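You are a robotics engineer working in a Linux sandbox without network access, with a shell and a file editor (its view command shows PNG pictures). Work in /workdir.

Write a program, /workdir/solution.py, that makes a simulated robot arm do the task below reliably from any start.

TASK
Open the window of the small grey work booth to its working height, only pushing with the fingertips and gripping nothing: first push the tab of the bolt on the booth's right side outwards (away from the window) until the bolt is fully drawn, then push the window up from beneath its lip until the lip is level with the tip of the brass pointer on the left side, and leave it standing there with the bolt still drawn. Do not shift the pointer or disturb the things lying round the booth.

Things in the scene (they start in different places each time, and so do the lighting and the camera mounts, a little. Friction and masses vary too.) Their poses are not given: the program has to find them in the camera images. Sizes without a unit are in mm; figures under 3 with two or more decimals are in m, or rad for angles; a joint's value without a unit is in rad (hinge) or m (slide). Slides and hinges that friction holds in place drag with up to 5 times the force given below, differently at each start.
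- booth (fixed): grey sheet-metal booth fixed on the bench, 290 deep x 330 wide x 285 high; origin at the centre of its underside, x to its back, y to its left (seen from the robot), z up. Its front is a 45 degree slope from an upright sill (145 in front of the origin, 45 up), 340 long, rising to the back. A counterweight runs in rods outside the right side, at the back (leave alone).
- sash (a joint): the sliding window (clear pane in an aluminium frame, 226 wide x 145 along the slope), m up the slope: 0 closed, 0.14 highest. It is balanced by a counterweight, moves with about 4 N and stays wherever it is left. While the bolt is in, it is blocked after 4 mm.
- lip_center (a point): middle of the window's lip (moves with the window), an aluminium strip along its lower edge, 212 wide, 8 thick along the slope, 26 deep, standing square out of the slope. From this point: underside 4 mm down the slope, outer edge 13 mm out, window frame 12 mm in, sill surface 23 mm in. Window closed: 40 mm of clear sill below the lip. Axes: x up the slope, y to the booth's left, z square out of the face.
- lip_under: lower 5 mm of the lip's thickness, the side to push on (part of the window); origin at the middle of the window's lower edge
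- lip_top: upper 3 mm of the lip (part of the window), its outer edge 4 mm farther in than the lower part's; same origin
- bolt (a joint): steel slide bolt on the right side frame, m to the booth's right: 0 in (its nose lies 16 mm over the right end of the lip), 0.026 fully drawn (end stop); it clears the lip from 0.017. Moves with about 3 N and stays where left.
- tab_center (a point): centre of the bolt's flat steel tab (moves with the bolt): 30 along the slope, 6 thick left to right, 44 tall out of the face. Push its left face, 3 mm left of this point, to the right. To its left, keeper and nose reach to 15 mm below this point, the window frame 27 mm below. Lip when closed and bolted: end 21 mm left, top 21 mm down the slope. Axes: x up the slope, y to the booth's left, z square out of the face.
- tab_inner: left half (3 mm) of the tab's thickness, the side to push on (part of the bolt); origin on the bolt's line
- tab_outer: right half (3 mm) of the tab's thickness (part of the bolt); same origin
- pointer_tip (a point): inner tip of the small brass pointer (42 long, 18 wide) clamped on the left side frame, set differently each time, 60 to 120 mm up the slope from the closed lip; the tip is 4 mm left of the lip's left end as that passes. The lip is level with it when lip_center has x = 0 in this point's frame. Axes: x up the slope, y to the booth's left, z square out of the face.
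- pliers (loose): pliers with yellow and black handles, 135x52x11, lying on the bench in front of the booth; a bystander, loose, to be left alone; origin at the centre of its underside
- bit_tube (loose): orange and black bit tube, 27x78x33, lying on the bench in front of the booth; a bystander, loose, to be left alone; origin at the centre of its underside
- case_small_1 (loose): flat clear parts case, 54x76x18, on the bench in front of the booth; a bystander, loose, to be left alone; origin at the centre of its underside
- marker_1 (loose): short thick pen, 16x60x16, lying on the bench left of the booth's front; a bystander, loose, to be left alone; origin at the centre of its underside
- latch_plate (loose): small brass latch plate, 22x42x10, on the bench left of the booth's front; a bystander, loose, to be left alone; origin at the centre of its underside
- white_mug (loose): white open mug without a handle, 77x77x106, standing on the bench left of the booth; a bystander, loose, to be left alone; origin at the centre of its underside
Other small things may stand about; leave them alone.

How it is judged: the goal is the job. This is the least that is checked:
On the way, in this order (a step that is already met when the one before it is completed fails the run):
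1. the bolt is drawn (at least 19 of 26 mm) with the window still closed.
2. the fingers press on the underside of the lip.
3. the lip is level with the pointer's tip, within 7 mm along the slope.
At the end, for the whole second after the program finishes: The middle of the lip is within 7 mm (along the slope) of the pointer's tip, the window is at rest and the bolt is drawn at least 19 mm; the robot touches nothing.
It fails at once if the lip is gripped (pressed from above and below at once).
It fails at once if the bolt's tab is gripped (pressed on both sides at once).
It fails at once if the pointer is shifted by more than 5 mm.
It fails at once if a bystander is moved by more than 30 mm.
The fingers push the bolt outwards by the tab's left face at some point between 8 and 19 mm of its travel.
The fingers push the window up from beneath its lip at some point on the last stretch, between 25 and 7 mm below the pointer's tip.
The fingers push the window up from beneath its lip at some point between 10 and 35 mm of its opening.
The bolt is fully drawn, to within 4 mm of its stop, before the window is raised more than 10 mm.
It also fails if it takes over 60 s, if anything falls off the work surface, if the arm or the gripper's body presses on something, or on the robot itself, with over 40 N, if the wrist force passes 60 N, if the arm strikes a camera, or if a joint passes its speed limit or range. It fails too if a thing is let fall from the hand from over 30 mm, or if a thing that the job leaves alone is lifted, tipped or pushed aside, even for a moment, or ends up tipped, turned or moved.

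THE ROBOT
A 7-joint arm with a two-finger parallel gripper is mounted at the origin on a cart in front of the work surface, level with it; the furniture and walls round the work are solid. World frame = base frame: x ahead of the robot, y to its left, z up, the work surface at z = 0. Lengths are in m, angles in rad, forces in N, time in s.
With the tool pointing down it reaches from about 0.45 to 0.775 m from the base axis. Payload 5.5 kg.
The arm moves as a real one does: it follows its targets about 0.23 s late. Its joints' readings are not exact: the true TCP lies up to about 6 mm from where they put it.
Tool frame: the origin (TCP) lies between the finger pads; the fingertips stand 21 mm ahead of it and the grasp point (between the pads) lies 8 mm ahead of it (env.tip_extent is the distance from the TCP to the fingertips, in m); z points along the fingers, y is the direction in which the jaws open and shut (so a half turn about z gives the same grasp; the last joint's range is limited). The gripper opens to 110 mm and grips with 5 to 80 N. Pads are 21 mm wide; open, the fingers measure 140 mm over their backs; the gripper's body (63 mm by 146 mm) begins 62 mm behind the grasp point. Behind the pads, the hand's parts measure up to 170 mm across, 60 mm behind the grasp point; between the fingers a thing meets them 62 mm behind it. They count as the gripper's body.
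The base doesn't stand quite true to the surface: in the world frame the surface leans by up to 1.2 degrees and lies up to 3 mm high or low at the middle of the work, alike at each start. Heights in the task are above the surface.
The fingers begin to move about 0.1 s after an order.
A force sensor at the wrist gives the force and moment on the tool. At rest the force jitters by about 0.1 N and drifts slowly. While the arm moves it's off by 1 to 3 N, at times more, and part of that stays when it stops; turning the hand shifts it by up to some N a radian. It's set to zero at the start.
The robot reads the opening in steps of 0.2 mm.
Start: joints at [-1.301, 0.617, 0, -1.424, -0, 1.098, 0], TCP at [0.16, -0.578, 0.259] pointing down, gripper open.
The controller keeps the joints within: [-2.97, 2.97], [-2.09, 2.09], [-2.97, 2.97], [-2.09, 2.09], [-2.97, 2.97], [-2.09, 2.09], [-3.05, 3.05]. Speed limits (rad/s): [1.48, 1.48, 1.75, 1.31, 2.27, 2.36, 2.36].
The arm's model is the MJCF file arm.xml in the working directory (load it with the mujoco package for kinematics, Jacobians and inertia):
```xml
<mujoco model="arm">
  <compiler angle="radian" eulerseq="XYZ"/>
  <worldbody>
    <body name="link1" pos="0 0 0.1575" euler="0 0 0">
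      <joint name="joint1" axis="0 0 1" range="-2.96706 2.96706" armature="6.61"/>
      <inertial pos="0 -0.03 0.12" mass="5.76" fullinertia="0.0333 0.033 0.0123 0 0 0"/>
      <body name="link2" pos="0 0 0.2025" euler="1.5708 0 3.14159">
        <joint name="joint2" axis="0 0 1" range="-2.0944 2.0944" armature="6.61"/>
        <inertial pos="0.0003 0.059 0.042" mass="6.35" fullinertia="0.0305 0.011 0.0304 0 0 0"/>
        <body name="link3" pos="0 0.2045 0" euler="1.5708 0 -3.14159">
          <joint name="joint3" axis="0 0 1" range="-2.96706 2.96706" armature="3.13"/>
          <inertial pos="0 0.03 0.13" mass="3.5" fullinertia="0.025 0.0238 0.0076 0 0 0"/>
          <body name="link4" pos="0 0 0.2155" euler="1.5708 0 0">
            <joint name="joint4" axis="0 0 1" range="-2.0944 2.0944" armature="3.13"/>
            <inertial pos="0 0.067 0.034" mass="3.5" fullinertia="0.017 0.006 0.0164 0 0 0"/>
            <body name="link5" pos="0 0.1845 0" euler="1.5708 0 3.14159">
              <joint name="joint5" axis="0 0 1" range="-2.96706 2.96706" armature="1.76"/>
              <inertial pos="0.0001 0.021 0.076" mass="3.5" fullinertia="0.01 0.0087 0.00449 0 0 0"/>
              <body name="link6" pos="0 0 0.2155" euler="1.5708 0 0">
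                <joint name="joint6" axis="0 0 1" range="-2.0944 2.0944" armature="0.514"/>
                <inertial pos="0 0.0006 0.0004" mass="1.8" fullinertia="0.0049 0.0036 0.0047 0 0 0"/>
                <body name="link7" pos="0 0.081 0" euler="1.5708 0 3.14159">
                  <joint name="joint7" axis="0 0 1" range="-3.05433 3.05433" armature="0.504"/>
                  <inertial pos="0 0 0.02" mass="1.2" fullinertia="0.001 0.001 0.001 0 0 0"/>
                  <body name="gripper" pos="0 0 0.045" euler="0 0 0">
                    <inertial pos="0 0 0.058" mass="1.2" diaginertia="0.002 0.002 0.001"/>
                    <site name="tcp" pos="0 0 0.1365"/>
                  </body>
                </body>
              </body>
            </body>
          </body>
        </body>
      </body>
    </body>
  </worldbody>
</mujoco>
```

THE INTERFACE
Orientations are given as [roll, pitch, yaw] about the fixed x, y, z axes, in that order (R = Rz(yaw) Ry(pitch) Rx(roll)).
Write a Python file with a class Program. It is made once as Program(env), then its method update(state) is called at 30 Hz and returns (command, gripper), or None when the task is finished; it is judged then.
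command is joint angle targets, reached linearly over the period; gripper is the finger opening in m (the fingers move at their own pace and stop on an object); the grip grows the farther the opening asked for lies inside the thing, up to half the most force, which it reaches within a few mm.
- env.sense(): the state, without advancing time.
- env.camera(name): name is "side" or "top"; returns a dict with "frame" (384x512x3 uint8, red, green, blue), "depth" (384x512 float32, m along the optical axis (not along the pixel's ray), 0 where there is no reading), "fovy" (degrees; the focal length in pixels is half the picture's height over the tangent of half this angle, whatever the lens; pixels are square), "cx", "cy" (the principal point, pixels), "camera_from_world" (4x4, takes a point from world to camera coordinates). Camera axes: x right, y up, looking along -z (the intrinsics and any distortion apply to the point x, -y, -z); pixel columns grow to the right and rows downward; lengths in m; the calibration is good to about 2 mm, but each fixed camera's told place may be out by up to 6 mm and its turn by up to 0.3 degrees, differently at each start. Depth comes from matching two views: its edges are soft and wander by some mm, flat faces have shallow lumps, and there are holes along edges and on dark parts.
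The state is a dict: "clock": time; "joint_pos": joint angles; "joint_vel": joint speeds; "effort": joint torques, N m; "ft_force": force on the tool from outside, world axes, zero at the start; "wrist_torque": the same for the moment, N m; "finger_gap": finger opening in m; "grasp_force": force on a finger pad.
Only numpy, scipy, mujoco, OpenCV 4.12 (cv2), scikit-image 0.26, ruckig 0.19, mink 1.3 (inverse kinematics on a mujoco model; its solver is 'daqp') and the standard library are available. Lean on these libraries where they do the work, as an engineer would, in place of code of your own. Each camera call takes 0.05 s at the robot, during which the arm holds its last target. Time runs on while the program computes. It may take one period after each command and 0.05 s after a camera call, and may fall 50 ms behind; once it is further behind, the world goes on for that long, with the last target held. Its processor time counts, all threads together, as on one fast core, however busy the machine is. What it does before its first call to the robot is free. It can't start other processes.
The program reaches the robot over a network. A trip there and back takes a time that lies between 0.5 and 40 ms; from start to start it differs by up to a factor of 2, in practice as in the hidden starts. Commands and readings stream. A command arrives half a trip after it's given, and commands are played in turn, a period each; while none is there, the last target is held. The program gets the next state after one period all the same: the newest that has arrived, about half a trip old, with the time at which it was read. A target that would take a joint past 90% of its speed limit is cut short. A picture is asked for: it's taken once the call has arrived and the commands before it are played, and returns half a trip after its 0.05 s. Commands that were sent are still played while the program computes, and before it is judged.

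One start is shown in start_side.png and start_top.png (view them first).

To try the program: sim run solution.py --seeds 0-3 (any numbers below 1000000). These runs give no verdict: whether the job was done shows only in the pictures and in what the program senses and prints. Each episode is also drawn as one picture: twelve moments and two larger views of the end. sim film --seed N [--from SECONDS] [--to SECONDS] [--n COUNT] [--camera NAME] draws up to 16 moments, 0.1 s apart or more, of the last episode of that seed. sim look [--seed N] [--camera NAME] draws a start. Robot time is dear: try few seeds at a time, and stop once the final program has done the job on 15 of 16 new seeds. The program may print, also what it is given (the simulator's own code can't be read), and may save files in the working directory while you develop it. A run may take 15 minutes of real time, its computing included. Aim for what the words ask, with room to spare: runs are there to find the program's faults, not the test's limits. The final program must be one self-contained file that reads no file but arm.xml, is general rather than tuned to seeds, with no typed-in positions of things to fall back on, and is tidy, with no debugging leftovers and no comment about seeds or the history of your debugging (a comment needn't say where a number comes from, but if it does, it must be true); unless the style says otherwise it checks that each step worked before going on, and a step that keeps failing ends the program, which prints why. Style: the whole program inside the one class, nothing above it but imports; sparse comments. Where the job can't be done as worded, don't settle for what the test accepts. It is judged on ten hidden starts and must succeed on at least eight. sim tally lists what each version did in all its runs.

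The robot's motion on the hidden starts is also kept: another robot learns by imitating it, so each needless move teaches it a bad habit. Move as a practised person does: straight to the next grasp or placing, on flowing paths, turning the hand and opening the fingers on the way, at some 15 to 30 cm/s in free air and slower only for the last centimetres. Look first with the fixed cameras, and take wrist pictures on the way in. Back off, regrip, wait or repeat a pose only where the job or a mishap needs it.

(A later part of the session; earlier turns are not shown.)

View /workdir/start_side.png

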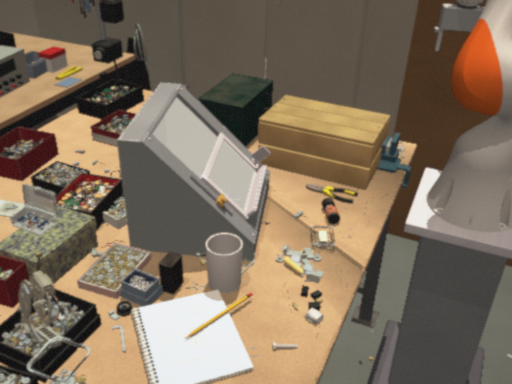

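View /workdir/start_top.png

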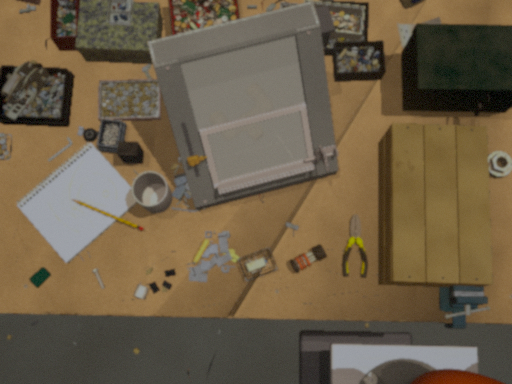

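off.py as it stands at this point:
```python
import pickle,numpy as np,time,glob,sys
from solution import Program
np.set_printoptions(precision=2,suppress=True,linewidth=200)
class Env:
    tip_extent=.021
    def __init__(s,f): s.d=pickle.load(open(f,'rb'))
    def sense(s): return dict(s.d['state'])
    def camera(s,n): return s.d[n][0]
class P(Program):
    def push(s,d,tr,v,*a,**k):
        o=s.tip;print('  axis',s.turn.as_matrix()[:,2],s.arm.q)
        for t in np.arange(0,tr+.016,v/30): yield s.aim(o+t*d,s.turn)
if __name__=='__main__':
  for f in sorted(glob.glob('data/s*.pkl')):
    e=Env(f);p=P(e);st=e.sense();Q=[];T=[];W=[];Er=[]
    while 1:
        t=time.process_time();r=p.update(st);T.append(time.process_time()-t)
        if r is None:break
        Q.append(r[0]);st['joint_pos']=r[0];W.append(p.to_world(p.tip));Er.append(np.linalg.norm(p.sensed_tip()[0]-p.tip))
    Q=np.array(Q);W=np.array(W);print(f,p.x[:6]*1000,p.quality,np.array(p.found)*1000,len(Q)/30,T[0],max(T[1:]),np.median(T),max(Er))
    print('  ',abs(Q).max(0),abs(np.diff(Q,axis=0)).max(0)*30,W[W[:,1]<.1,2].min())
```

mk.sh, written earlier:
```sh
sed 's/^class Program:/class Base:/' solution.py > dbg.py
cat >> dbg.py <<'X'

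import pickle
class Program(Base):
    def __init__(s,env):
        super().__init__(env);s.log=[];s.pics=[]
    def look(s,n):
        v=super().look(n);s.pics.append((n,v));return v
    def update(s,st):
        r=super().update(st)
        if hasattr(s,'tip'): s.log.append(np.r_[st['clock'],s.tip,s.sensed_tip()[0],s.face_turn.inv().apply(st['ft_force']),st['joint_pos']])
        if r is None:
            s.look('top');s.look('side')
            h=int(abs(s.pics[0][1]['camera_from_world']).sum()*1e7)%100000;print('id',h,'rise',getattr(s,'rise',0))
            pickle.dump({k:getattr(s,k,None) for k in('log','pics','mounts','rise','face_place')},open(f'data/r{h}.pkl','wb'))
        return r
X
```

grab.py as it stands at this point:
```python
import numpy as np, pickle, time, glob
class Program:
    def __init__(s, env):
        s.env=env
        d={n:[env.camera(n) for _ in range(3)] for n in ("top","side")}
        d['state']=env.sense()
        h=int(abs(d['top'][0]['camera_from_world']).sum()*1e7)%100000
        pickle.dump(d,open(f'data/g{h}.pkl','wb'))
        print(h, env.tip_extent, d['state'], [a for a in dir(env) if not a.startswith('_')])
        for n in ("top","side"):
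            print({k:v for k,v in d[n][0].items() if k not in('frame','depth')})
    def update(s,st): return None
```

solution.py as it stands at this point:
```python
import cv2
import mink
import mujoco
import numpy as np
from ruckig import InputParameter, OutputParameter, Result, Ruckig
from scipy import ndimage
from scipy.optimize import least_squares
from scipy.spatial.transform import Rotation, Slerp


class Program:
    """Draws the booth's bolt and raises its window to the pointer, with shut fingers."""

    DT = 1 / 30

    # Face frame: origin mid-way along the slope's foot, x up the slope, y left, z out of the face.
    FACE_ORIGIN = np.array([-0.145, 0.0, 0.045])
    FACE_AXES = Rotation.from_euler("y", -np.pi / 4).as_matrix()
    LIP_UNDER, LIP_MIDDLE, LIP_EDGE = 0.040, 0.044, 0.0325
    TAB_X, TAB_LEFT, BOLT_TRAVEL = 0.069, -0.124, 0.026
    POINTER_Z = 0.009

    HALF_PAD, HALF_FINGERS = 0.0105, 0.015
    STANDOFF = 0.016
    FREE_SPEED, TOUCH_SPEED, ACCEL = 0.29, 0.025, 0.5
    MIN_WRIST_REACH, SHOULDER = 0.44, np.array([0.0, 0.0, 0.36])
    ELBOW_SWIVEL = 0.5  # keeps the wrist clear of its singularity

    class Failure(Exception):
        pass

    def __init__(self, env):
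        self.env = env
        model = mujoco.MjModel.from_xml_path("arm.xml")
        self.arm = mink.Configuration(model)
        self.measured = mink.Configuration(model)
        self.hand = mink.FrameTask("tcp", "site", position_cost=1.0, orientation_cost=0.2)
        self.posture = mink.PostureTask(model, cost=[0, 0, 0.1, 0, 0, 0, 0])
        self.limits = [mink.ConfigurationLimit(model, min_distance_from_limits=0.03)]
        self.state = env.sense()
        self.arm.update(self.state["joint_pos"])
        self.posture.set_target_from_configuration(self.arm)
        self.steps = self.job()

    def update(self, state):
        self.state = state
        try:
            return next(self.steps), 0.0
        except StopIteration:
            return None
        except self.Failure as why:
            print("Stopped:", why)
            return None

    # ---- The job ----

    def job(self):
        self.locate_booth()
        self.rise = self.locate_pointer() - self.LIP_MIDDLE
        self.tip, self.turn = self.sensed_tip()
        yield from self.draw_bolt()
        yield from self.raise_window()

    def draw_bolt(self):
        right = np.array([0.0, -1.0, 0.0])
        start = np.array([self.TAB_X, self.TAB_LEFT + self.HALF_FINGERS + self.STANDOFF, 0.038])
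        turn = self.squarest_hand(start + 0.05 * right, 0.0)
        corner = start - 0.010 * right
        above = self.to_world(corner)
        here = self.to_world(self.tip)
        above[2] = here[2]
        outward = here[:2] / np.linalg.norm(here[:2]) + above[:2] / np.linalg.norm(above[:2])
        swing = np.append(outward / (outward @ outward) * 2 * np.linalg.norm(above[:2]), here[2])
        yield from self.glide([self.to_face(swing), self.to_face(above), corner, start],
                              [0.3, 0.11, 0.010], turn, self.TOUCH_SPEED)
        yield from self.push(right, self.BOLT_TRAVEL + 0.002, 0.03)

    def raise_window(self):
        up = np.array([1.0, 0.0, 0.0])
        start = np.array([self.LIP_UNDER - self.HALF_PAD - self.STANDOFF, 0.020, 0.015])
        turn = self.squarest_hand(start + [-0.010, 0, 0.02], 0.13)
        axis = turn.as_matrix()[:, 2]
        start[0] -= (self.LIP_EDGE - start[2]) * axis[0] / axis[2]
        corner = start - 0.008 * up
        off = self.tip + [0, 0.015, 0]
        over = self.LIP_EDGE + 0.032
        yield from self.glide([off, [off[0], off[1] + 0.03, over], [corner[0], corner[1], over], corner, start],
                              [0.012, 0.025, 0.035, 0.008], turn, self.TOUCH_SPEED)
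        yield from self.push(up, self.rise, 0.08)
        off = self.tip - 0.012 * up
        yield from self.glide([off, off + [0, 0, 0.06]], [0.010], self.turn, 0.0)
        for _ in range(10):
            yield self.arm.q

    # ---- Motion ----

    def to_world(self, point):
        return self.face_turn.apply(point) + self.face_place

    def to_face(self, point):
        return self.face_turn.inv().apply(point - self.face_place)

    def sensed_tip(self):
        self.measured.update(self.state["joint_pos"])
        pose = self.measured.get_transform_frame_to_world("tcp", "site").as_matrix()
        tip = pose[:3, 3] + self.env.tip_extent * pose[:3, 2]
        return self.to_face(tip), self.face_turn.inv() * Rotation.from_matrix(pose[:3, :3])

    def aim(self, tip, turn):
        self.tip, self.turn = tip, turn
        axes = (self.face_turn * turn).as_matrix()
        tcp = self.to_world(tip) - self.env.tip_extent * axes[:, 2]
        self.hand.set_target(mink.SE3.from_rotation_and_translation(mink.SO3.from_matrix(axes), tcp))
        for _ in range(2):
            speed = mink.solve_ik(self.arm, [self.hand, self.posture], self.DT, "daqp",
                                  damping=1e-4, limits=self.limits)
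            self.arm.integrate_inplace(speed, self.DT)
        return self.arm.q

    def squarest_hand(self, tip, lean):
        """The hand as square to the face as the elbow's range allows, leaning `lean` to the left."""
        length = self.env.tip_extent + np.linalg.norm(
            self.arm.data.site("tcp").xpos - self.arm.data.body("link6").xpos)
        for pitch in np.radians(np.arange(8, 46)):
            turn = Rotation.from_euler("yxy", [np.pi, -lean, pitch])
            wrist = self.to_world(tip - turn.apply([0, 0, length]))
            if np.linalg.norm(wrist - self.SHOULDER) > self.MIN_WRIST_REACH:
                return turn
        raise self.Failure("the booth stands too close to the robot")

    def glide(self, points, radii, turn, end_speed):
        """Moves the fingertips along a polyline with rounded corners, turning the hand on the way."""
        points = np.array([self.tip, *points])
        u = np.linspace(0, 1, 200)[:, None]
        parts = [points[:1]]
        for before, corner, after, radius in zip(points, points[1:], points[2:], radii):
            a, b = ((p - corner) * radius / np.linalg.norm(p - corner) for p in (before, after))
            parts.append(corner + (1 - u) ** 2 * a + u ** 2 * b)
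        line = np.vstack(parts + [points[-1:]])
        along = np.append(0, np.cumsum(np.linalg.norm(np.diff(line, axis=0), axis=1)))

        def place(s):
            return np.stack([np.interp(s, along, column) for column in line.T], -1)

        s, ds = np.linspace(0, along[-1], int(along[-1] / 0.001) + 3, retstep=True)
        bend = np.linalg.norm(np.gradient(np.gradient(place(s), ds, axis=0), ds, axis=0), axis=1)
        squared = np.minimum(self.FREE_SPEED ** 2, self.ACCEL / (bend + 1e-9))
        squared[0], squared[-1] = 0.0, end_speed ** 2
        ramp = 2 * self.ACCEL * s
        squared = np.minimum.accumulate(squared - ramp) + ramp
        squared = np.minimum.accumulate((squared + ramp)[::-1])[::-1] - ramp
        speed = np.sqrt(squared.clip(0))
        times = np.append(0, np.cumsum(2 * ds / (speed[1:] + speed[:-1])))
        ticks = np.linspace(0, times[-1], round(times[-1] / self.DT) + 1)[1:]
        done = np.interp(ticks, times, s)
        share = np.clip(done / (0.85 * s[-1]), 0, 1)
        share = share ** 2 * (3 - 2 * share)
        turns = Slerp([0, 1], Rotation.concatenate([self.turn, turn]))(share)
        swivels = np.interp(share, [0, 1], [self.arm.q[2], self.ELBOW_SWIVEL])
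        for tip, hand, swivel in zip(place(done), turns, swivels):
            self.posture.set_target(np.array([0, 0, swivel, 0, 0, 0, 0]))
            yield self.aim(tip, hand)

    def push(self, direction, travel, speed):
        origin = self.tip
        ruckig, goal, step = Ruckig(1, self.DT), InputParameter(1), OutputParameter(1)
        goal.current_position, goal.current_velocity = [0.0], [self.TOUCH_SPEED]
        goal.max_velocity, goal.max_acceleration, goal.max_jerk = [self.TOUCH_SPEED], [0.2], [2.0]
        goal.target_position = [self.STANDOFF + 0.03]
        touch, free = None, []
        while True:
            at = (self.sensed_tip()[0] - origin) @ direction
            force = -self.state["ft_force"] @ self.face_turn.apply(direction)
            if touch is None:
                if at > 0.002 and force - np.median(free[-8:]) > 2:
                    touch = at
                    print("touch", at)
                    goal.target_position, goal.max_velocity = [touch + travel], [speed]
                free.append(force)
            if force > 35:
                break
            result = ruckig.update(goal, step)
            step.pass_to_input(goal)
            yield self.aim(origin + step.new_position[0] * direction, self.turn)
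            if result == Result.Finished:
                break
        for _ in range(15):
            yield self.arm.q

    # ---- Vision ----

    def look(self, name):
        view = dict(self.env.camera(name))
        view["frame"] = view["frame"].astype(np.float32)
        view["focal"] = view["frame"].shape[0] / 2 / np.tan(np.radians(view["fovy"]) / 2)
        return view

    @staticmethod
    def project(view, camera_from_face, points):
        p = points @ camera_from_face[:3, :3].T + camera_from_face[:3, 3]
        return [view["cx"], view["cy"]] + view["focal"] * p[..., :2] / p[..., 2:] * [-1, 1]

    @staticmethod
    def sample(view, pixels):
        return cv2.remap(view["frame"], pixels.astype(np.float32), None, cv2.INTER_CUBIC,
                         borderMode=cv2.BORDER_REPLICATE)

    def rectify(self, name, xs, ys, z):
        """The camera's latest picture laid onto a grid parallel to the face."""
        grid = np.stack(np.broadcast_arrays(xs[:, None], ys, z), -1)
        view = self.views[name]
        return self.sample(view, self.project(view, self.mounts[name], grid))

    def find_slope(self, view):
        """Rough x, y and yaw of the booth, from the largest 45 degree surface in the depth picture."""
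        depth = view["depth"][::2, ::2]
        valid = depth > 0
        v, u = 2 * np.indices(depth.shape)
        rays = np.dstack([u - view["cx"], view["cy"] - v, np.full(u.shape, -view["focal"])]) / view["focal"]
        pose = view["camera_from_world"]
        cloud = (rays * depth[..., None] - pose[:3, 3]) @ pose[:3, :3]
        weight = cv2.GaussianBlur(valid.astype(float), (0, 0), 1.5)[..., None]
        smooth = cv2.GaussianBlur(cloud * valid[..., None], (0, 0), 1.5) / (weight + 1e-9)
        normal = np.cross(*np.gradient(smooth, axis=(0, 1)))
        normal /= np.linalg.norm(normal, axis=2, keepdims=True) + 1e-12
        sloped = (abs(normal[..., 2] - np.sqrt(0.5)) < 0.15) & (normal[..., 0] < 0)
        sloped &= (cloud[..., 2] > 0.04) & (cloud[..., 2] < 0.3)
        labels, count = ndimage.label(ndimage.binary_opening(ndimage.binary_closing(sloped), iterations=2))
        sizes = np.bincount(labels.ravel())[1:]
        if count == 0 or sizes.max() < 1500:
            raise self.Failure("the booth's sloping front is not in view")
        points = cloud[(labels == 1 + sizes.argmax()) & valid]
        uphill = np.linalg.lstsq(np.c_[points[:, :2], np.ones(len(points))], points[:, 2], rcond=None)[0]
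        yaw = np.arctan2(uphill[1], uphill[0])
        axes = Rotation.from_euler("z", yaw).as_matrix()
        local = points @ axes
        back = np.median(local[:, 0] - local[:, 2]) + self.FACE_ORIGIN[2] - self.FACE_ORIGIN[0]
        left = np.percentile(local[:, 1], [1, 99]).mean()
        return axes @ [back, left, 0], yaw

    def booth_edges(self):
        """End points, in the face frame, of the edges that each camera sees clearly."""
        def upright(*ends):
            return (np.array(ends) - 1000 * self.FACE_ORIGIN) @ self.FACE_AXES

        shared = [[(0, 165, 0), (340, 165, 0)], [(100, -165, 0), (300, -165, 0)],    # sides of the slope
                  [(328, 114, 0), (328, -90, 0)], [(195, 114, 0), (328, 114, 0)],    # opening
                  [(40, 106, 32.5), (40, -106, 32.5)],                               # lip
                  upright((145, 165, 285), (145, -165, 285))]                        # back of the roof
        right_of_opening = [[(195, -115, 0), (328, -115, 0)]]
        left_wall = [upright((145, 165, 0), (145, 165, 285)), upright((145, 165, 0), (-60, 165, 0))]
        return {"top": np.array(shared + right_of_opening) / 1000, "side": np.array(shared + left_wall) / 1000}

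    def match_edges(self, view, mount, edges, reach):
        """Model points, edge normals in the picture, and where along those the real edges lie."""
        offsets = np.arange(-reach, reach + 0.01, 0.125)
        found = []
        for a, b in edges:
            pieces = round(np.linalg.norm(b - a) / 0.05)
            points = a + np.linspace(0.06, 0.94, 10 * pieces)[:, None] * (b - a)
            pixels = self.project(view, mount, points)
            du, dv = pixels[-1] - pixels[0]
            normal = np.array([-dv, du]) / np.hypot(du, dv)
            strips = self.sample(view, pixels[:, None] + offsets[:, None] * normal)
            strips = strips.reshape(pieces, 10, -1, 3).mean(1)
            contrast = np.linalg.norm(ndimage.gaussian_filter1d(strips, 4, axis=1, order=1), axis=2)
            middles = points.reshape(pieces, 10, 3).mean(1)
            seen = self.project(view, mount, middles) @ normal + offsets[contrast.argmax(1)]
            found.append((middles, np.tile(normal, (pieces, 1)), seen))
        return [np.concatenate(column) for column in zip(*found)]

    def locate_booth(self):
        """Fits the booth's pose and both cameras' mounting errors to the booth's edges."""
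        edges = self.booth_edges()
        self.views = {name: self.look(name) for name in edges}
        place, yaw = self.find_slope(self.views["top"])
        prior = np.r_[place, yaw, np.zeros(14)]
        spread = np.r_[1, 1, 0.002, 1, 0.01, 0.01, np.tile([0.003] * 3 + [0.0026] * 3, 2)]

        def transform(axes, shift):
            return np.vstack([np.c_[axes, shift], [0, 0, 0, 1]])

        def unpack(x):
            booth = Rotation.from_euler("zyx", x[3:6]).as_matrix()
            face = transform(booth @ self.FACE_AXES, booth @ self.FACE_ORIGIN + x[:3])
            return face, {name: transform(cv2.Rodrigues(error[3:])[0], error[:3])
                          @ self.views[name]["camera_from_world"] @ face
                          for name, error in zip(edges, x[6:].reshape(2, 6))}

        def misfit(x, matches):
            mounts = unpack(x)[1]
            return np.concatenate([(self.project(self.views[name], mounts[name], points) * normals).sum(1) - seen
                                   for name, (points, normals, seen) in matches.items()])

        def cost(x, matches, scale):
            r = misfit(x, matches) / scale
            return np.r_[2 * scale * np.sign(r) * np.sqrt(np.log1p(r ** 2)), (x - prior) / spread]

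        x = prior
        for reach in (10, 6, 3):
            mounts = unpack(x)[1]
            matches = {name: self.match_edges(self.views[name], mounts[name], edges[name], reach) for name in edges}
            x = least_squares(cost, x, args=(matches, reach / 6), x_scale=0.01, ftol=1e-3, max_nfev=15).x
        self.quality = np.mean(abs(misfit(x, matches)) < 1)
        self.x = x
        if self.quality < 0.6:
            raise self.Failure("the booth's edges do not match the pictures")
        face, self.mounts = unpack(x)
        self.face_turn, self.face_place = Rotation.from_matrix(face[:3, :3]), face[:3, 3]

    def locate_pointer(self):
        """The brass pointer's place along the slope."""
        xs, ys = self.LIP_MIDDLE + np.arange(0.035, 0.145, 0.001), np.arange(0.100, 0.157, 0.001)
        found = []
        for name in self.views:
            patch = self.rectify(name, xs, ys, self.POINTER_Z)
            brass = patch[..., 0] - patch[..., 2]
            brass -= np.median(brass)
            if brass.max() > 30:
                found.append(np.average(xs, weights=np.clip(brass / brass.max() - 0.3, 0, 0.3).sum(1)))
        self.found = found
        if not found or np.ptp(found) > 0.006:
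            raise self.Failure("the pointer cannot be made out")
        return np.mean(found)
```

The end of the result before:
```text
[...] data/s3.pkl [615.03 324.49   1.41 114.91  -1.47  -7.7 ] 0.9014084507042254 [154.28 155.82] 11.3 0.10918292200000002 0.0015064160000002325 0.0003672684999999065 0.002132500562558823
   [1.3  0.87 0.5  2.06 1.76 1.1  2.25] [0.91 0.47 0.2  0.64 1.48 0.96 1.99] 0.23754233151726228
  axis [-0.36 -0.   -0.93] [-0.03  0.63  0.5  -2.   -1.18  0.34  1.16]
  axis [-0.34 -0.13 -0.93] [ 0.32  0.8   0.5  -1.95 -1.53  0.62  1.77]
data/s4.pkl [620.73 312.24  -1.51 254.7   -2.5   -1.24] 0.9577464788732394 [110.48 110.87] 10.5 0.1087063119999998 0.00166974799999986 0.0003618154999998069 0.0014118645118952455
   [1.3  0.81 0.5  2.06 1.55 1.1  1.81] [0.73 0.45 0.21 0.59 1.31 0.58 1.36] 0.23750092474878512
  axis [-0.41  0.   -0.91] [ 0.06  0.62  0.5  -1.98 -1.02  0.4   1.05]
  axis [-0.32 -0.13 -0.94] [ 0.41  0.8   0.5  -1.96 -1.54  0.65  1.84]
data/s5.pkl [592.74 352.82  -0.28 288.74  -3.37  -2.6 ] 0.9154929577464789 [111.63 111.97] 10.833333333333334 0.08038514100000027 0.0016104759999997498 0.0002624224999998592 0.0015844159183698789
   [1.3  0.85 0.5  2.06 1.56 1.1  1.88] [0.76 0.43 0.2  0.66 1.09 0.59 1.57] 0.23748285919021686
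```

```bash
cd /workdir; sed -i 's/start + \[-0.010, 0, 0.02\], 0.13/start + [-0.010, -0.01, 0.04], 0.13/; s/self.STANDOFF, 0.020, 0.015/self.STANDOFF, 0.030, 0.015/; s/done \/ (0.85 \* s\[-1\])/done \/ (s[-1] - 0.01)/' solution.py; python off.py | grep -v data; sh mk.sh
cat > pl.py <<'E'
import pickle,sys,numpy as np
np.set_printoptions(precision=1,suppress=True,linewidth=200)
d=pickle.load(open(f'data/r{sys.argv[1]}.pkl','rb'));L=np.array(d['log'])
for l in L[L[:,0]>float(sys.argv[2])][::int(sys.argv[3])]: print('%.2f'%l[0],l[1:4]*1000,l[4:7]*1000,l[7:10])
E
sim run dbg.py --seeds 0
```

```text
  axis [-0.33  0.   -0.95] [ 0.07  0.64  0.5  -1.98 -1.29  0.38  1.34]
  axis [-0.27 -0.13 -0.95] [ 0.44  0.84  0.5  -1.9  -1.58  0.69  1.89]
   [1.3  0.92 0.5  2.05 1.6  1.14 1.92] [0.74 0.45 0.17 0.75 1.32 0.61 1.3 ] 0.2374907263329655
  axis [-0.45  0.   -0.89] [ 0.01  0.61  0.5  -1.97 -0.91  0.47  1.06]
  axis [-0.32 -0.13 -0.94] [ 0.39  0.82  0.5  -1.91 -1.45  0.72  1.87]
   [1.3  0.82 0.5  2.05 1.46 1.1  1.91] [0.79 0.42 0.18 0.58 1.04 0.5  1.63] 0.23750008689057192
  axis [-0.39 -0.   -0.92] [-0.07  0.61  0.5  -2.   -1.    0.35  0.95]
  axis [-0.47 -0.13 -0.88] [ 0.28  0.79  0.5  -1.91 -1.2   0.62  1.41]
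   [1.3  0.79 0.5  2.06 1.22 1.1  1.45] [0.71 0.45 0.19 0.55 1.19 0.48 1.13] 0.23677922436276466
  axis [-0.42  0.   -0.91] [ 0.08  0.62  0.5  -1.96 -1.01  0.48  1.21]
  axis [-0.19 -0.13 -0.97] [ 0.47  0.86  0.5  -1.91 -1.64  0.82  2.12]
   [1.3  0.86 0.5  2.05 1.65 1.13 2.14] [0.83 0.43 0.17 0.66 1.22 0.73 1.81] 0.23754233151726228
  axis [-0.36 -0.   -0.93] [-0.03  0.63  0.5  -2.   -1.18  0.34  1.16]
  axis [-0.39 -0.13 -0.91] [ 0.33  0.81  0.5  -1.91 -1.38  0.63  1.63]
   [1.3  0.81 0.5  2.06 1.41 1.1  1.67] [0.72 0.45 0.18 0.62 1.32 0.53 1.28] 0.23750092474878512
  axis [-0.41  0.   -0.91] [ 0.06  0.62  0.5  -1.98 -1.02  0.4   1.05]
  axis [-0.37 -0.13 -0.92] [ 0.42  0.81  0.5  -1.91 -1.4   0.65  1.71]
   [1.3  0.87 0.5  2.05 1.42 1.14 1.74] [0.74 0.43 0.17 0.69 1.06 0.48 1.36] 0.23748285919021686
seed 0: ran (15.33 s)
  peaks (forces smoothed over 0.04 s; joint_speed as a share of its limit): {'wrist_N': 23.03, 'joint_speed': 0.56}
  printed:
    touch 0.023934565713557968
    touch 0.01832224351540302
    id 82801 rise 0.06342862380721086
seed 0 drawn, picture: /workdir/pics/film_7_0.png
1 run
```

View /workdir/pics/film_7_0.png

```bash
cd /workdir; python pl.py 82801 4.0 2
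```

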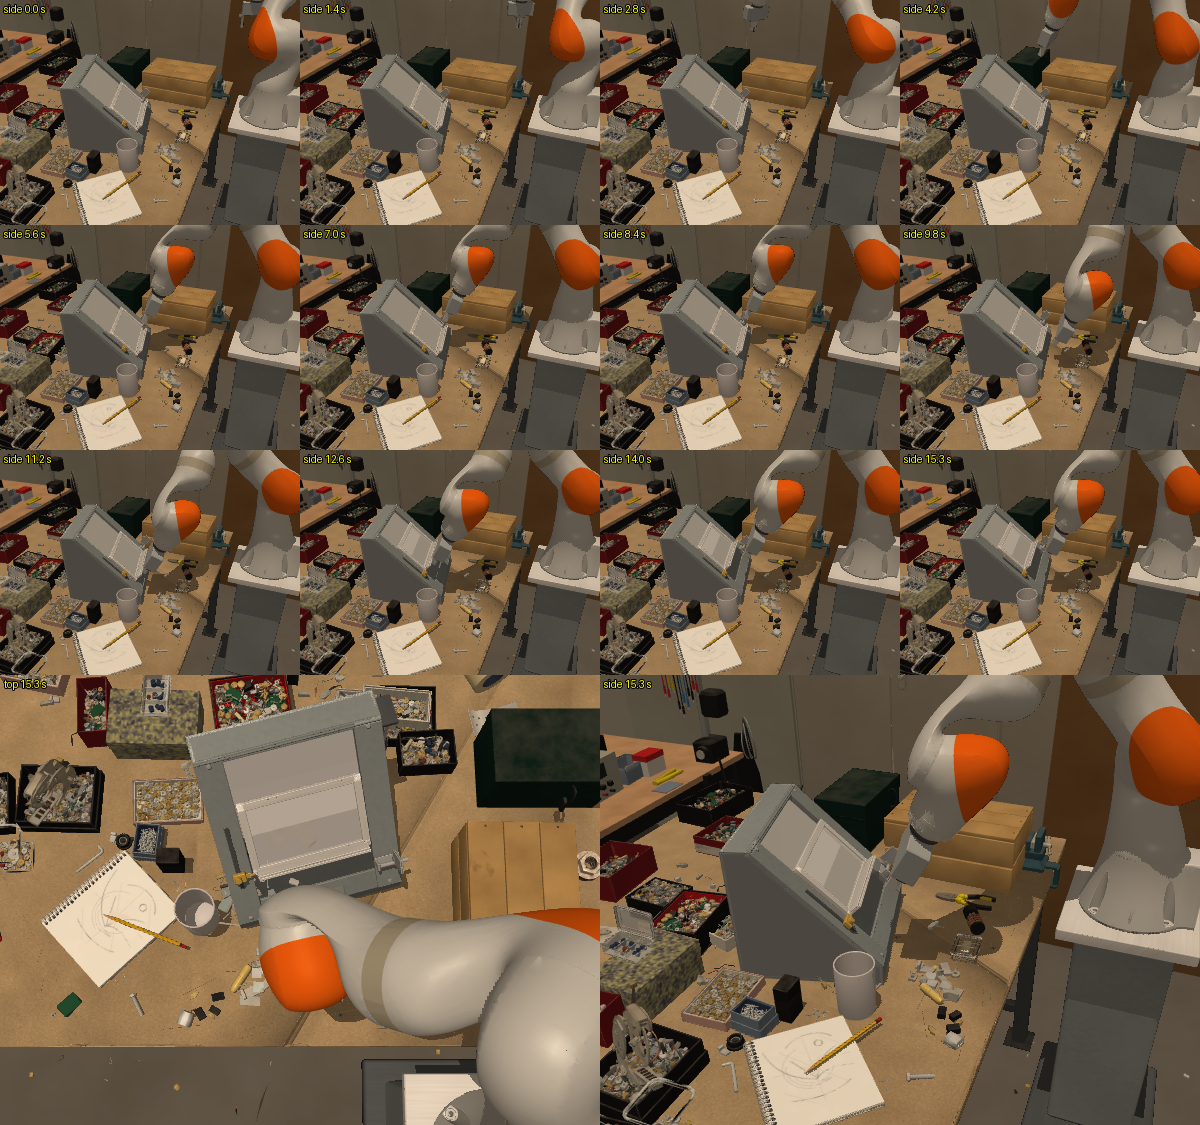

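```text
4.03 [ 174.3 -267.3   96.6] [ 186.  -351.7   84.8] [-1.4  0.1  1.5]
4.10 [ 171.9 -248.2   99.1] [ 183.6 -332.6   87.3] [-1.3 -1.   0.6]
4.17 [ 169.5 -229.2  101.6] [ 181.2 -313.6   89.8] [-1.8 -1.7  1.1]
4.23 [ 167.2 -210.2  104.1] [ 178.8 -294.5   92.2] [-1.4 -1.2  1.3]
4.30 [ 164.8 -191.2  106.6] [ 176.4 -275.5   94.7] [-1.1 -0.9  1. ]
4.37 [ 161.7 -172.2  108.4] [ 173.9 -256.5   97.2] [-2.3 -0.   0.9]
4.43 [ 157.6 -155.   108.6] [ 171.5 -237.4   99.7] [-2.  -0.3  1.1]
4.50 [ 152.5 -140.1  107.3] [ 169.1 -218.4  102.2] [-1.8 -0.4  0.5]
4.57 [ 146.6 -127.4  104.7] [ 166.3 -199.6  104.2] [-1.2 -0.   0.4]
4.63 [ 139.9 -116.4  100.7] [ 162.9 -181.5  105.6] [-0.9  0.1  0.7]
4.70 [ 132.3 -107.1   95.5] [ 158.8 -164.8  105.9] [-1.4 -0.5  1.9]
4.77 [123.8 -99.2  88.9] [ 153.9 -149.7  105.1] [-1.8 -0.5  2.4]
4.83 [114.2 -92.8  80.9] [ 148.3 -136.4  103. ] [-1.4  0.2  1.2]
4.90 [103.9 -88.1  71.8] [ 141.9 -124.8   99.7] [-0.7 -0.4  1.7]
4.97 [ 94.9 -85.4  63.4] [ 134.6 -114.8   95. ] [-0.6  0.1  1.7]
5.03 [ 87.4 -84.   56.3] [ 126.4 -106.4   88.9] [-1.3 -0.1  1.1]
5.10 [ 81.6 -83.4  50.6] [117.6 -99.6  81.8] [-2.7  0.7  1. ]
5.17 [ 77.4 -83.1  46.4] [108.7 -94.5  74.2] [-3.1 -0.8  0.6]
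5.23 [ 74.8 -83.   43.8] [100.3 -90.8  66.8] [-2.1 -0.7  0.3]
5.30 [ 74.1 -83.   43.2] [ 92.9 -88.1  60.2] [-2.2 -0.6 -0.1]
5.37 [ 75.7 -83.   44.7] [ 86.7 -86.3  54.6] [-2.4 -0.2  0.4]
5.43 [ 75.1 -83.1  44.1] [ 81.9 -85.1  50.3] [-2.6 -0.4 -0. ]
5.50 [ 72.6 -83.8  41.6] [ 78.9 -84.2  47.5] [-2.8 -0.6  0.3]
5.57 [ 70.3 -86.3  39.3] [ 77.3 -83.7  46.1] [-1.8 -0.7  1. ]
5.63 [ 69.2 -90.2  38.2] [ 76.2 -83.5  45. ] [-1.5 -0.1  1.3]
5.70 [ 69. -93.  38.] [ 74.7 -83.8  43.6] [-1.4 -0.2  1.2]
5.77 [ 69.  -94.7  38. ] [ 73.  -84.9  42. ] [-1.5 -0.3  0.7]
5.83 [ 69.  -96.3  38. ] [ 71.6 -86.9  40.5] [-1.9 -0.6  0.4]
5.90 [ 69. -98.  38.] [ 70.5 -89.3  39.5] [-1.6 -1.1  0.9]
5.97 [ 69.  -99.7  38. ] [ 69.9 -91.5  38.8] [-1.2 -0.8  0.7]
6.03 [  69.  -101.3   38. ] [ 69.5 -93.5  38.5] [-1.6 -0.5  0.7]
6.10 [  69. -103.   38.] [ 69.3 -95.3  38.3] [-1.5 -0.2  0.7]
6.17 [  69.  -104.7   38. ] [ 69.2 -97.1  38.1] [-1.7 -0.5  1.1]
6.23 [  69.  -106.3   38. ] [ 69.1 -98.8  38.1] [-1.8 -0.6  1. ]
6.30 [  69. -108.   38.] [  69.1 -100.5   38. ] [-1.9 -0.7  1. ]
6.37 [  69.  -109.7   38. ] [  69.1 -102.2   38. ] [-1.7 -0.5  0.9]
6.43 [  69.  -111.3   38. ] [  69.1 -103.9   38. ] [-1.8 -0.4  0.9]
6.50 [  69. -113.   38.] [  69.  -105.6   38. ] [-1.9 -0.4  1. ]
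6.57 [  69.  -114.7   38. ] [  69.  -107.2   38. ] [-2.  -0.7  1. ]
6.63 [  69.  -116.3   38. ] [  69.  -108.9   38. ] [-1.7 -0.4  0.9]
6.70 [  69. -118.   38.] [  69.  -110.6   38. ] [-1.2 -0.5  0.6]
6.77 [  69.  -119.7   38. ] [  69.  -112.2   38. ] [-1.8 -0.5  0.7]
6.83 [  69.  -121.3   38. ] [  69.  -113.9   38. ] [-1.6 -0.5  0.9]
6.90 [  69. -123.   38.] [  69.  -115.6   38. ] [-1.4 -0.4  1.3]
6.97 [  69.  -124.7   38. ] [  69.1 -116.9   38. ] [-2.4  8.8  2.1]
7.03 [  69.  -126.6   38. ] [  69.1 -118.    38. ] [-2.8  8.6  0.2]
7.10 [  69.  -128.6   38. ] [  69.  -119.6   38.1] [-2.5  8.9  0.7]
7.17 [  69.  -130.6   38. ] [  69.  -121.3   38.1] [-2.3  9.1  1.2]
7.23 [  69.  -132.6   38. ] [  69.  -123.    38.1] [-2.7  9.2  0.9]
7.30 [  69.  -134.6   38. ] [  69.1 -124.9   38. ] [-2.7  8.7  1.3]
7.37 [  69.  -136.6   38. ] [  69.  -126.8   38. ] [-2.5  8.8  1.7]
7.43 [  69.  -138.6   38. ] [  69.1 -128.8   38. ] [-2.6  8.9  2.1]
7.50 [  69.  -140.6   38. ] [  69.  -130.7   38.1] [-2.5  8.8  2.4]
7.57 [  69.  -142.5   38. ] [  69.  -132.7   38. ] [-2.5  8.9  2.5]
7.63 [  69.  -144.1   38. ] [  69.  -134.7   38.1] [-2.6  8.8  2.9]
7.70 [  69.  -144.8   38. ] [  69.  -136.7   38.1] [-2.6  8.9  3.2]
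7.77 [  69.  -144.9   38. ] [  69.  -138.6   38.1] [-2.5  8.8  3.6]
7.83 [  69.  -144.9   38. ] [  69.  -140.4   38.1] [-2.3  8.7  3.9]
7.90 [  69.  -144.9   38. ] [  69.  -141.8   38.1] [-2.1 11.5  4.7]
7.97 [  69.  -144.9   38. ] [  69.1 -142.    38.1] [-3.3 16.7  4.1]
8.03 [  69.  -144.9   38. ] [  69.1 -142.3   38.1] [-3.7 19.1  3.9]
8.10 [  69.  -144.9   38. ] [  69.1 -142.3   38.1] [-3.7 20.7  3.8]
8.17 [  69.  -144.9   38. ] [  69.1 -142.3   38.1] [-3.9 21.5  3.8]
8.23 [  69.  -144.9   38. ] [  69.1 -142.4   38.1] [-3.8 21.9  3.6]
8.30 [  69.  -144.9   38. ] [  69.1 -142.4   38.1] [-3.8 22.1  3.5]
8.37 [  69.  -143.8   38. ] [  69.1 -142.4   38.1] [-3.9 22.2  3.6]
8.43 [  69.  -140.4   38. ] [  69.1 -142.5   38.1] [-3.9 22.3  3.6]
8.50 [  69.  -134.9   38.7] [  69.1 -142.4   38.1] [-3.8 21.5  3.5]
8.57 [  69.  -127.6   41.4] [  69.1 -142.    38.1] [-3.3 16.2  3.4]
8.63 [  69.  -120.6   46.3] [  69.  -141.2   38.1] [-2.6  2.7 -2.5]
8.70 [  68.7 -112.4   52.9] [  69.  -139.2   38.5] [-1.6 -2.3  0.4]
8.77 [  67.1 -103.1   58.6] [  69.  -134.7   39.8] [-1.2 -1.5 -0.6]
8.83 [ 64.3 -93.5  62.3] [  68.9 -128.9   42.6] [-1.9 -1.2 -0.3]
8.90 [ 60.1 -83.4  64.2] [  68.8 -122.1   46.6] [-1.5 -1.8  0.3]
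8.97 [ 54.5 -72.4  64.5] [  68.1 -114.3   51.2] [-1.1 -1.9  1.8]
9.03 [ 47.6 -59.4  64.5] [  66.4 -105.7   55.4] [-0.3 -1.7  2.2]
9.10 [ 39.8 -44.5  64.5] [ 63.7 -96.5  58.8] [-1.3 -1.3  1.8]
9.17 [ 31.4 -28.7  64.5] [ 59.7 -86.5  61. ] [-0.9 -1.7  1. ]
9.23 [ 24.1 -14.7  64.5] [ 54.5 -75.4  62.3] [-1.3 -1.4  0.9]
9.30 [17.8 -2.8 64.5] [ 48.1 -62.8  63. ] [-1.7 -1.7  0.7]
9.37 [12.5  7.2 63.8] [ 41.1 -49.1  63.4] [-1.5 -0.7  0.9]
9.43 [ 8.4 14.9 61.3] [ 34.1 -35.3  63.6] [-1.1  0.3  1.2]
9.50 [ 5.3 20.8 57.2] [ 27.5 -22.2  63.7] [-2.1  0.3  1.5]
9.57 [ 3.  25.2 51.6] [ 21.5 -10.3  63.4] [-1.8 -0.1  1. ]
9.63 [ 1.4 28.3 44.1] [16.3 -0.  62.3] [-1.4 -0.3  0.9]
9.70 [ 0.6 29.8 34.7] [11.9  8.5 60. ] [-2.   0.4  1.2]
9.77 [ 0.5 30.  26.6] [ 8.4 15.3 56.4] [-2.1  0.5  1.6]
9.83 [ 0.7 30.  20.7] [ 5.7 20.7 51.3] [-1.9  0.4  1.6]
9.90 [ 2.4 30.  17.1] [ 3.8 24.5 44.7] [-2.6  0.6  1.2]
9.97 [ 5.7 30.  15.3] [ 2.5 26.8 37.6] [-3.   0.5  0.7]
10.03 [ 8.5 30.  15. ] [ 1.9 28.2 31. ] [-2.3  0.6 -0.6]
10.10 [10.1 30.  15. ] [ 2.2 29.  25.5] [-2.  -0.4 -0.2]
10.17 [11.8 30.  15. ] [ 3.5 29.5 21.5] [-2.1  0.1 -0. ]
10.23 [13.5 30.  15. ] [ 5.4 29.7 18.8] [-2.  -0.2  0.4]
10.30 [15.1 30.  15. ] [ 7.3 29.8 17.2] [-1.6 -0.8  0.5]
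10.37 [16.8 30.  15. ] [ 9.1 30.  16.2] [-1.9 -0.9  0.5]
10.43 [18.5 30.  15. ] [10.9 30.  15.7] [-1.6 -0.6  0.6]
10.50 [20.1 30.  15. ] [12.6 30.  15.4] [-1.5 -0.6  0.8]
10.57 [21.8 30.  15. ] [14.3 30.  15.2] [-1.8 -0.7  0.8]
10.63 [23.5 30.  15. ] [16.  30.  15.1] [-1.5 -1.   0.6]
10.70 [25.1 30.  15. ] [17.7 30.  15.1] [-1.3 -0.8  0.6]
10.77 [26.8 30.  15. ] [19.4 30.  15. ] [-1.8 -0.7  1.1]
10.83 [28.5 30.  15. ] [21.1 30.  15. ] [-1.9 -0.7  0.8]
10.90 [30.1 30.  15. ] [22.7 30.  15. ] [-1.6 -0.8  0.6]
10.97 [31.8 30.  15. ] [24.4 30.  15. ] [-1.8 -0.5  0.4]
11.03 [33.5 30.  15. ] [26.1 30.  15. ] [-1.7 -0.8  0.7]
11.10 [35.2 30.  15. ] [27.5 30.  15. ] [-5.7 -0.9 -0.3]
11.17 [37.6 30.  15. ] [29.1 30.  15. ] [-5.9 -0.4  0.4]
11.23 [40.8 30.  15. ] [30.7 30.  15. ] [-5.6 -0.4  0.7]
11.30 [44.9 30.  15. ] [32.5 30.  15. ] [-5.9 -0.9  1.4]
11.37 [49.9 30.  15. ] [34.5 30.  15. ] [-6.1 -0.8  1.6]
11.43 [55.2 30.  15. ] [37. 30. 15.] [-6.4 -0.9  1.7]
11.50 [60.5 30.  15. ] [40.1 30.  15. ] [-6.9 -0.8  2.5]
11.57 [65.8 30.  15. ] [44. 30. 15.] [-6.3 -0.6  4.4]
11.63 [71.2 30.  15. ] [48.4 30.  15. ] [-5.8 -1.3  6.4]
11.70 [76.3 30.  15. ] [53.1 30.  15. ] [-6.1 -1.4  7.7]
11.77 [80.8 30.  15. ] [58.1 30.1 15. ] [-6.1 -1.4  7.8]
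11.83 [84.5 30.  15. ] [63.2 30.1 15. ] [-6.3 -1.   7.8]
11.90 [87.2 30.  15. ] [68.4 30.  15. ] [-5.6 -1.1  7.3]
11.97 [89. 30. 15.] [73.3 30.1 15. ] [-5.7 -0.8  7. ]
12.03 [90. 30. 15.] [77.7 30.1 15. ] [-5.8 -0.9  7.1]
12.10 [90.2 30.  15. ] [81.4 30.1 15. ] [-5.3 -0.5  6.9]
12.17 [90.2 30.  15. ] [84.3 30.1 15.1] [-5.3 -0.5  6.8]
12.23 [90.2 30.  15. ] [86.5 30.1 15.1] [-4.9 -0.3  7.2]
12.30 [90.2 30.  15. ] [88.  30.1 15.1] [-5.2 -0.2  7.1]
12.37 [90.2 30.  15. ] [88.8 30.1 15.1] [-5.1 -0.3  7.1]
12.43 [90.2 30.  15. ] [89.3 30.1 15.1] [-5.2 -0.3  7.3]
12.50 [90.2 30.  15. ] [89.5 30.1 15.1] [-5.1 -0.3  7.2]
12.57 [90.2 30.  15. ] [89.7 30.1 15.1] [-5.2 -0.3  7.1]
12.63 [90.2 30.  15. ] [89.8 30.1 15.1] [-5.1 -0.3  7.3]
12.70 [89.1 30.  15. ] [89.9 30.1 15.1] [-5.2 -0.4  7. ]
12.77 [85.8 30.  15.2] [89.9 30.1 15.1] [-5.2 -0.4  7. ]
12.83 [81.7 30.  16.7] [89.8 30.1 15.1] [-4.  -0.2  4.8]
12.90 [79.2 30.  19.8] [89.4 30.1 15.1] [-1.  -0.5  0.5]
12.97 [78.2 30.  25. ] [87.9 30.  15.2] [-0.8 -0.8  0.5]
13.03 [78.2 30.  32.5] [85.5 30.  15.9] [-1.3 -0.8  0.2]
13.10 [78.2 30.  42.1] [83.1 30.  17.7] [-1.8 -0.3 -0.5]
13.17 [78.2 30.  52.8] [81.1 30.  20.9] [-1.9 -0.6 -0.1]
13.23 [78.2 30.  61.6] [80.  30.  25.7] [-2.  -0.6 -0.7]
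13.30 [78.2 30.  68.2] [79.2 30.1 32.5] [-1.7 -0.9 -0.8]
13.37 [78.2 30.  72.5] [78.9 30.2 40.6] [-1.8 -0.4  0.1]
13.43 [78.2 30.  74.5] [78.8 30.2 48.9] [-1.5 -0.2  1.5]
13.50 [78.2 30.  75. ] [78.7 30.3 56.6] [-1.9 -0.2  1.3]
13.57 [78.2 30.  75. ] [78.6 30.2 62.9] [-1.9 -0.3  1.5]
13.63 [78.2 30.  75. ] [78.5 30.2 67.6] [-2.  -0.6  1.4]
13.70 [78.2 30.  75. ] [78.5 30.1 70.6] [-1.7 -0.7  1.2]
13.77 [78.2 30.  75. ] [78.5 30.2 72.5] [-1.5 -0.6  1.2]
13.83 [78.2 30.  75. ] [78.4 30.1 73.6] [-1.8 -0.7  1. ]
```

```bash
cd /workdir; cat > fin.py <<'E'
import pickle,sys,numpy as np,cv2
from solution import Program
p=Program.__new__(Program);rows=[]
for h in sys.argv[1:]:
    d=pickle.load(open(f'data/r{h}.pkl','rb'));p.mounts=d['mounts'];row=[]
    for n,v in d['pics'][:2]+d['pics'][-2:]:
        p.views={n:v};im=p.rectify(n,np.arange(.35,-.02,-.001),np.arange(.2,-.25,-.001),.008)[...,::-1]*(1.5 if n=='top' else 1)
        im[int(round(350-44-d['rise']*1000)),::8]=(0,0,255);row.append(im)
    rows.append(np.hstack(row))
cv2.imwrite('pics/r.png',np.vstack(rows).clip(0,255).astype(np.uint8))
E
python fin.py 82801; sim film --seed 0 --from 5 --to 12.5 --n 9
```

View /workdir/pics/r.png

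```text
picture: /workdir/pics/part_0_0.png
```

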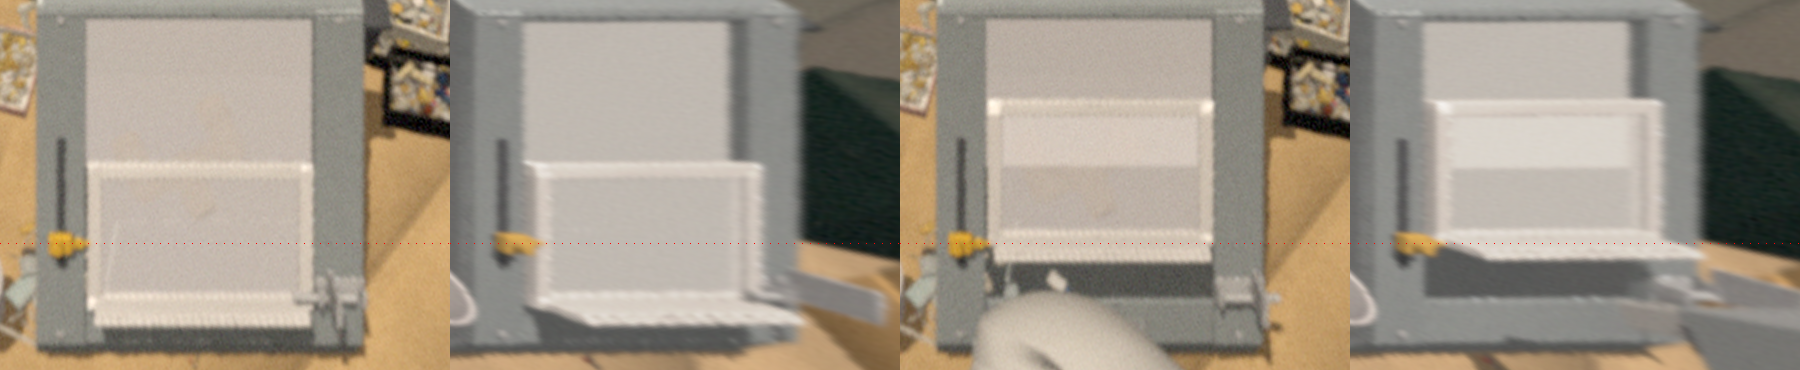

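```bash
cd /workdir; python - <<'E'
s=open('solution.py').read()
def between(a,b,new):
    global s
    i=s.index(a);j=s.index(b,i);s=s[:i]+new+s[j:]
def rep(a,b):
    global s
    assert s.count(a)==1,a
    s=s.replace(a,b)
between("    HALF_PAD,","    MIN_WRIST",'''    HALF_PAD, HALF_FINGERS = 0.0105, 0.011
    STANDOFF = 0.014
    FREE_SPEED, TOUCH_SPEED, ACCEL = 0.29, 0.028, 0.5
    TOUCH_FORCE, STOP_FORCE, MAX_FORCE = 1.5, 5.0, 42.0
    STIFFNESS = 9000.0  # N/m at the fingertips
''')
rep("    POINTER_Z = 0.009\n","    POINTER_Z = 0.009\n    UP, LEFT, OUT = np.eye(3)\n")
between("    def update(","    # ---- Motion",'''    def update(self, state):
        self.state = state
        command = next(self.steps, None)
        return None if command is None else (command, 0.0)

    # ---- The job ----

    def job(self):
        try:
            self.locate_booth()
            pointer = self.locate_pointer()
            self.tip, self.turn = self.sensed_tip()
            yield from self.reach_tab()
            yield from self.draw_bolt()
            yield from self.reach_lip()
            yield from self.raise_window(pointer)
        except self.Failure as why:
            print("Stopped:", why)
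            yield self.state["joint_pos"]

    def reach_tab(self):
        """Swings round the base at the starting height and drops in to the left of the tab."""
        start = np.array([self.TAB_X, self.TAB_LEFT + self.HALF_FINGERS + self.STANDOFF, 0.038])
        turn = self.squarest_hand(start - 0.05 * self.LEFT, lean=0.0)
        corner = start + 0.010 * self.LEFT
        here, above = self.to_world(self.tip), self.to_world(corner)
        above[2] = here[2]
        outward = here[:2] / np.linalg.norm(here[:2]) + above[:2] / np.linalg.norm(above[:2])
        swing = np.append(outward / (outward @ outward) * 2 * np.linalg.norm(above[:2]), here[2])
        yield from self.glide([self.to_face(swing), self.to_face(above), corner, start],
                              [0.3, 0.09, 0.010], turn, self.TOUCH_SPEED)

    def draw_bolt(self):
        touch = yield from self.find_contact(-self.LEFT, "the bolt's tab")
        target, drag = touch + self.BOLT_TRAVEL + 0.002, []
        while True:
            at, force = self.feel()
            drag.append(force)
            if at - touch > self.BOLT_TRAVEL - 0.004 and force > np.median(drag) + self.STOP_FORCE:
                print(f"Bolt at its stop after {1000 * (at - touch):.1f} mm")
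                return
            if at - touch > self.BOLT_TRAVEL + 0.02 or len(drag) * self.DT > 8:
                raise self.Failure("the bolt's end stop was not felt")
            if self.sensed_speed < 0.008 and at - touch > self.BOLT_TRAVEL / 2:
                target += 0.008 * self.DT
            yield self.advance(target, 0.04)

    def reach_lip(self):
        """Leaves the tab, passes over the lip and drops in beneath it."""
        start = np.array([self.LIP_UNDER - self.HALF_PAD - self.STANDOFF, 0.030, 0.015])
        turn = self.squarest_hand(start + [-0.012, -0.010, 0.040], lean=0.13)
        axis = turn.as_matrix()[:, 2]
        start[0] -= (self.LIP_EDGE - start[2]) * axis[0] / axis[2]
        corner = start - 0.010 * self.UP
        off = self.tip + 0.015 * self.LEFT
        over = self.LIP_EDGE + 0.032
        yield from self.glide([off, [off[0], off[1] + 0.03, over], [*corner[:2], over], corner, start],
                              [0.012, 0.025, 0.035, 0.010], turn, self.TOUCH_SPEED)

    def raise_window(self, pointer):
        goal = yield from self.find_contact(self.UP, "the lip")
        short = pointer - self.LIP_MIDDLE
        for _ in range(3):
            goal += short
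            yield from self.push_to(goal)
            short = pointer - self.locate_lip()
            if short < 0.003:
                break
        off = self.tip - 0.012 * self.UP
        yield from self.glide([off, off + 0.06 * self.OUT], [0.010], self.turn, 0.0)
        if abs(short) > 0.005:
            raise self.Failure(f"the lip stands {-1000 * short:+.1f} mm from the pointer")
        print(f"Lip level with the pointer ({-1000 * short:+.1f} mm)")

''')
rep('''        for before, corner, after, radius in zip(points, points[1:], points[2:], radii):
            a, b = ((p - corner) * radius / np.linalg.norm(p - corner) for p in (before, after))
            parts.append(corner + (1 - u) ** 2 * a + u ** 2 * b)
''','''        legs = np.diff(points, axis=0)
        legs /= np.maximum(np.linalg.norm(legs, axis=1), np.convolve(radii, [1, 1]))[:, None]
        for corner, before, after, radius in zip(points[1:], legs, legs[1:], radii):
            parts.append(corner + radius * (u ** 2 * after - (1 - u) ** 2 * before))
''')
rep('''        self.tip, self.turn = tip, turn
''','''        if np.linalg.norm(self.state["ft_force"]) > self.MAX_FORCE:
            raise self.Failure("the hand is blocked")
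        self.tip, self.turn = tip, turn
''')
between("    def push(","    # ---- Vision",'''    # ---- Pushing: straight strokes, measured from where they begin ----

    def begin_stroke(self, direction):
        self.origin, self.direction = self.tip, direction
        self.ruckig, self.stroke = Ruckig(1, self.DT), InputParameter(1)
        self.stroke.current_position, self.stroke.current_velocity = [0.0], [self.TOUCH_SPEED]
        self.stroke.max_acceleration, self.stroke.max_jerk = [0.25], [2.5]
        self.free_force = self.sensed_force()
        self.sensed_at = self.sensed_speed = 0.0

    def sensed_force(self):
        return self.face_turn.inv().apply(self.state["ft_force"])

    def feel(self):
        """How far the fingertips have come along the stroke, and the force against them."""
        at = (self.sensed_tip()[0] - self.origin) @ self.direction
        self.sensed_speed += 0.5 * ((at - self.sensed_at) / self.DT - self.sensed_speed)
        self.sensed_at = at
        return at, (self.free_force - self.sensed_force()) @ self.direction

    def advance(self, target, speed):
        """One period of the stroke, giving way to any load square to the face."""
        load = (self.sensed_force() - self.free_force) @ self.OUT
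        self.origin = self.origin + 1e-4 * self.DT * (load - np.clip(load, -2, 2)) * self.OUT
        self.stroke.target_position, self.stroke.max_velocity = [target], [speed]
        step = OutputParameter(1)
        self.ruckig.update(self.stroke, step)
        step.pass_to_input(self.stroke)
        return self.aim(self.origin + step.new_position[0] * self.direction, self.turn)

    def find_contact(self, direction, what):
        """Creeps on until the force steps up; after a miss, tries once more closer to the face."""
        reach = self.STANDOFF + 0.022
        for retry in (False, True):
            if retry:
                start = self.origin - 0.007 * self.OUT
                yield from self.glide([self.origin, start - 0.008 * direction, start],
                                      [0.005, 0.005], self.turn, self.TOUCH_SPEED)
            self.begin_stroke(direction)
            forces, pressed = [], []
            while self.stroke.current_position[0] < reach:
                at, force = self.feel()
                if force > self.TOUCH_FORCE and at > 0:
                    pressed.append(at)
                    if len(pressed) == 3:
                        return pressed[0]
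                else:
                    pressed = []
                    forces.append(self.sensed_force())
                    self.free_force = np.median(forces[-9:], axis=0)
                yield self.advance(reach + 0.001, self.TOUCH_SPEED)
        raise self.Failure(f"the fingers did not meet {what}")

    def push_to(self, goal):
        """Pushes on until the fingertips rest at `goal`, allowing for the arm's give."""
        drag = []
        while len(drag) * self.DT < 0.6 or self.sensed_speed > 0.008:
            drag.append(self.feel()[1])
            yield self.advance(goal + np.median(drag[:15]) / self.STIFFNESS, 0.09)

''')
rep("OutputParameter, Result, Ruckig","OutputParameter, Ruckig")
rep('''        self.quality = np.mean(abs(misfit(x, matches)) < 1)
        self.x = x
        if self.quality < 0.6:''','''        if np.mean(abs(misfit(x, matches)) < 1) < 0.6:''')
rep("        self.found = found\n","")
s+='''
    def locate_lip(self):
        """The lip's place along the slope, from its bright edge against the darker opening below."""
        self.views["side"] = self.look("side")
        xs, ys = self.LIP_UNDER + np.arange(-0.008, 0.142, 0.00025), np.arange(0.078, 0.100, 0.002)
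        brightness = self.rectify("side", xs, ys, self.LIP_EDGE).mean((1, 2))
        edge = xs[ndimage.gaussian_filter1d(brightness, 6, order=1).argmax()]
        return edge + self.LIP_MIDDLE - self.LIP_UNDER
'''
open('solution.py','w').write(s)
m=open('mk.sh').read()
m=m.replace("    def update(s,st):","""    def locate_pointer(s):
        p=super().locate_pointer();s.rise=p-.044;return p
    def find_contact(s,d,w):
        t=yield from super().find_contact(d,w);print('touch %.1f at %.1fs'%(t*1000,s.state['clock']));s.t0=t;return t
    def push_to(s,g):
        yield from super().push_to(g);print('travel %.1f'%((s.sensed_at-s.t0)*1000),(s.sensed_force()-s.free_force).round(1),'z %.1f'%(s.tip[2]*1000))
    def update(s,st):""")
open('mk.sh','w').write(m)
E
sh mk.sh; sim run dbg.py --seeds 1-4
```

```text
seed 1: stopped at 60.00 s: out of time (60.0 s)
  peaks (forces smoothed over 0.04 s; joint_speed as a share of its limit): {'wrist_N': 1.32, 'joint_speed': 0.42}
seed 2: stopped at 60.00 s: out of time (60.0 s)
  peaks (forces smoothed over 0.04 s; joint_speed as a share of its limit): {'wrist_N': 1.31, 'joint_speed': 0.45}
seed 3: stopped at 60.00 s: out of time (60.0 s, 0.05 s of it while the program computed)
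  peaks (forces smoothed over 0.04 s; joint_speed as a share of its limit): {'wrist_N': 1.3, 'joint_speed': 0.48}
seed 4: stopped at 60.00 s: out of time (60.0 s)
  peaks (forces smoothed over 0.04 s; joint_speed as a share of its limit): {'wrist_N': 1.32, 'joint_speed': 0.52}
seed 1 drawn, picture: /workdir/pics/film_11_1.png
seed 2 drawn, picture: /workdir/pics/film_11_2.png
seed 3 drawn, picture: /workdir/pics/film_11_3.png
seed 4 drawn, picture: /workdir/pics/film_11_4.png
4 run
```

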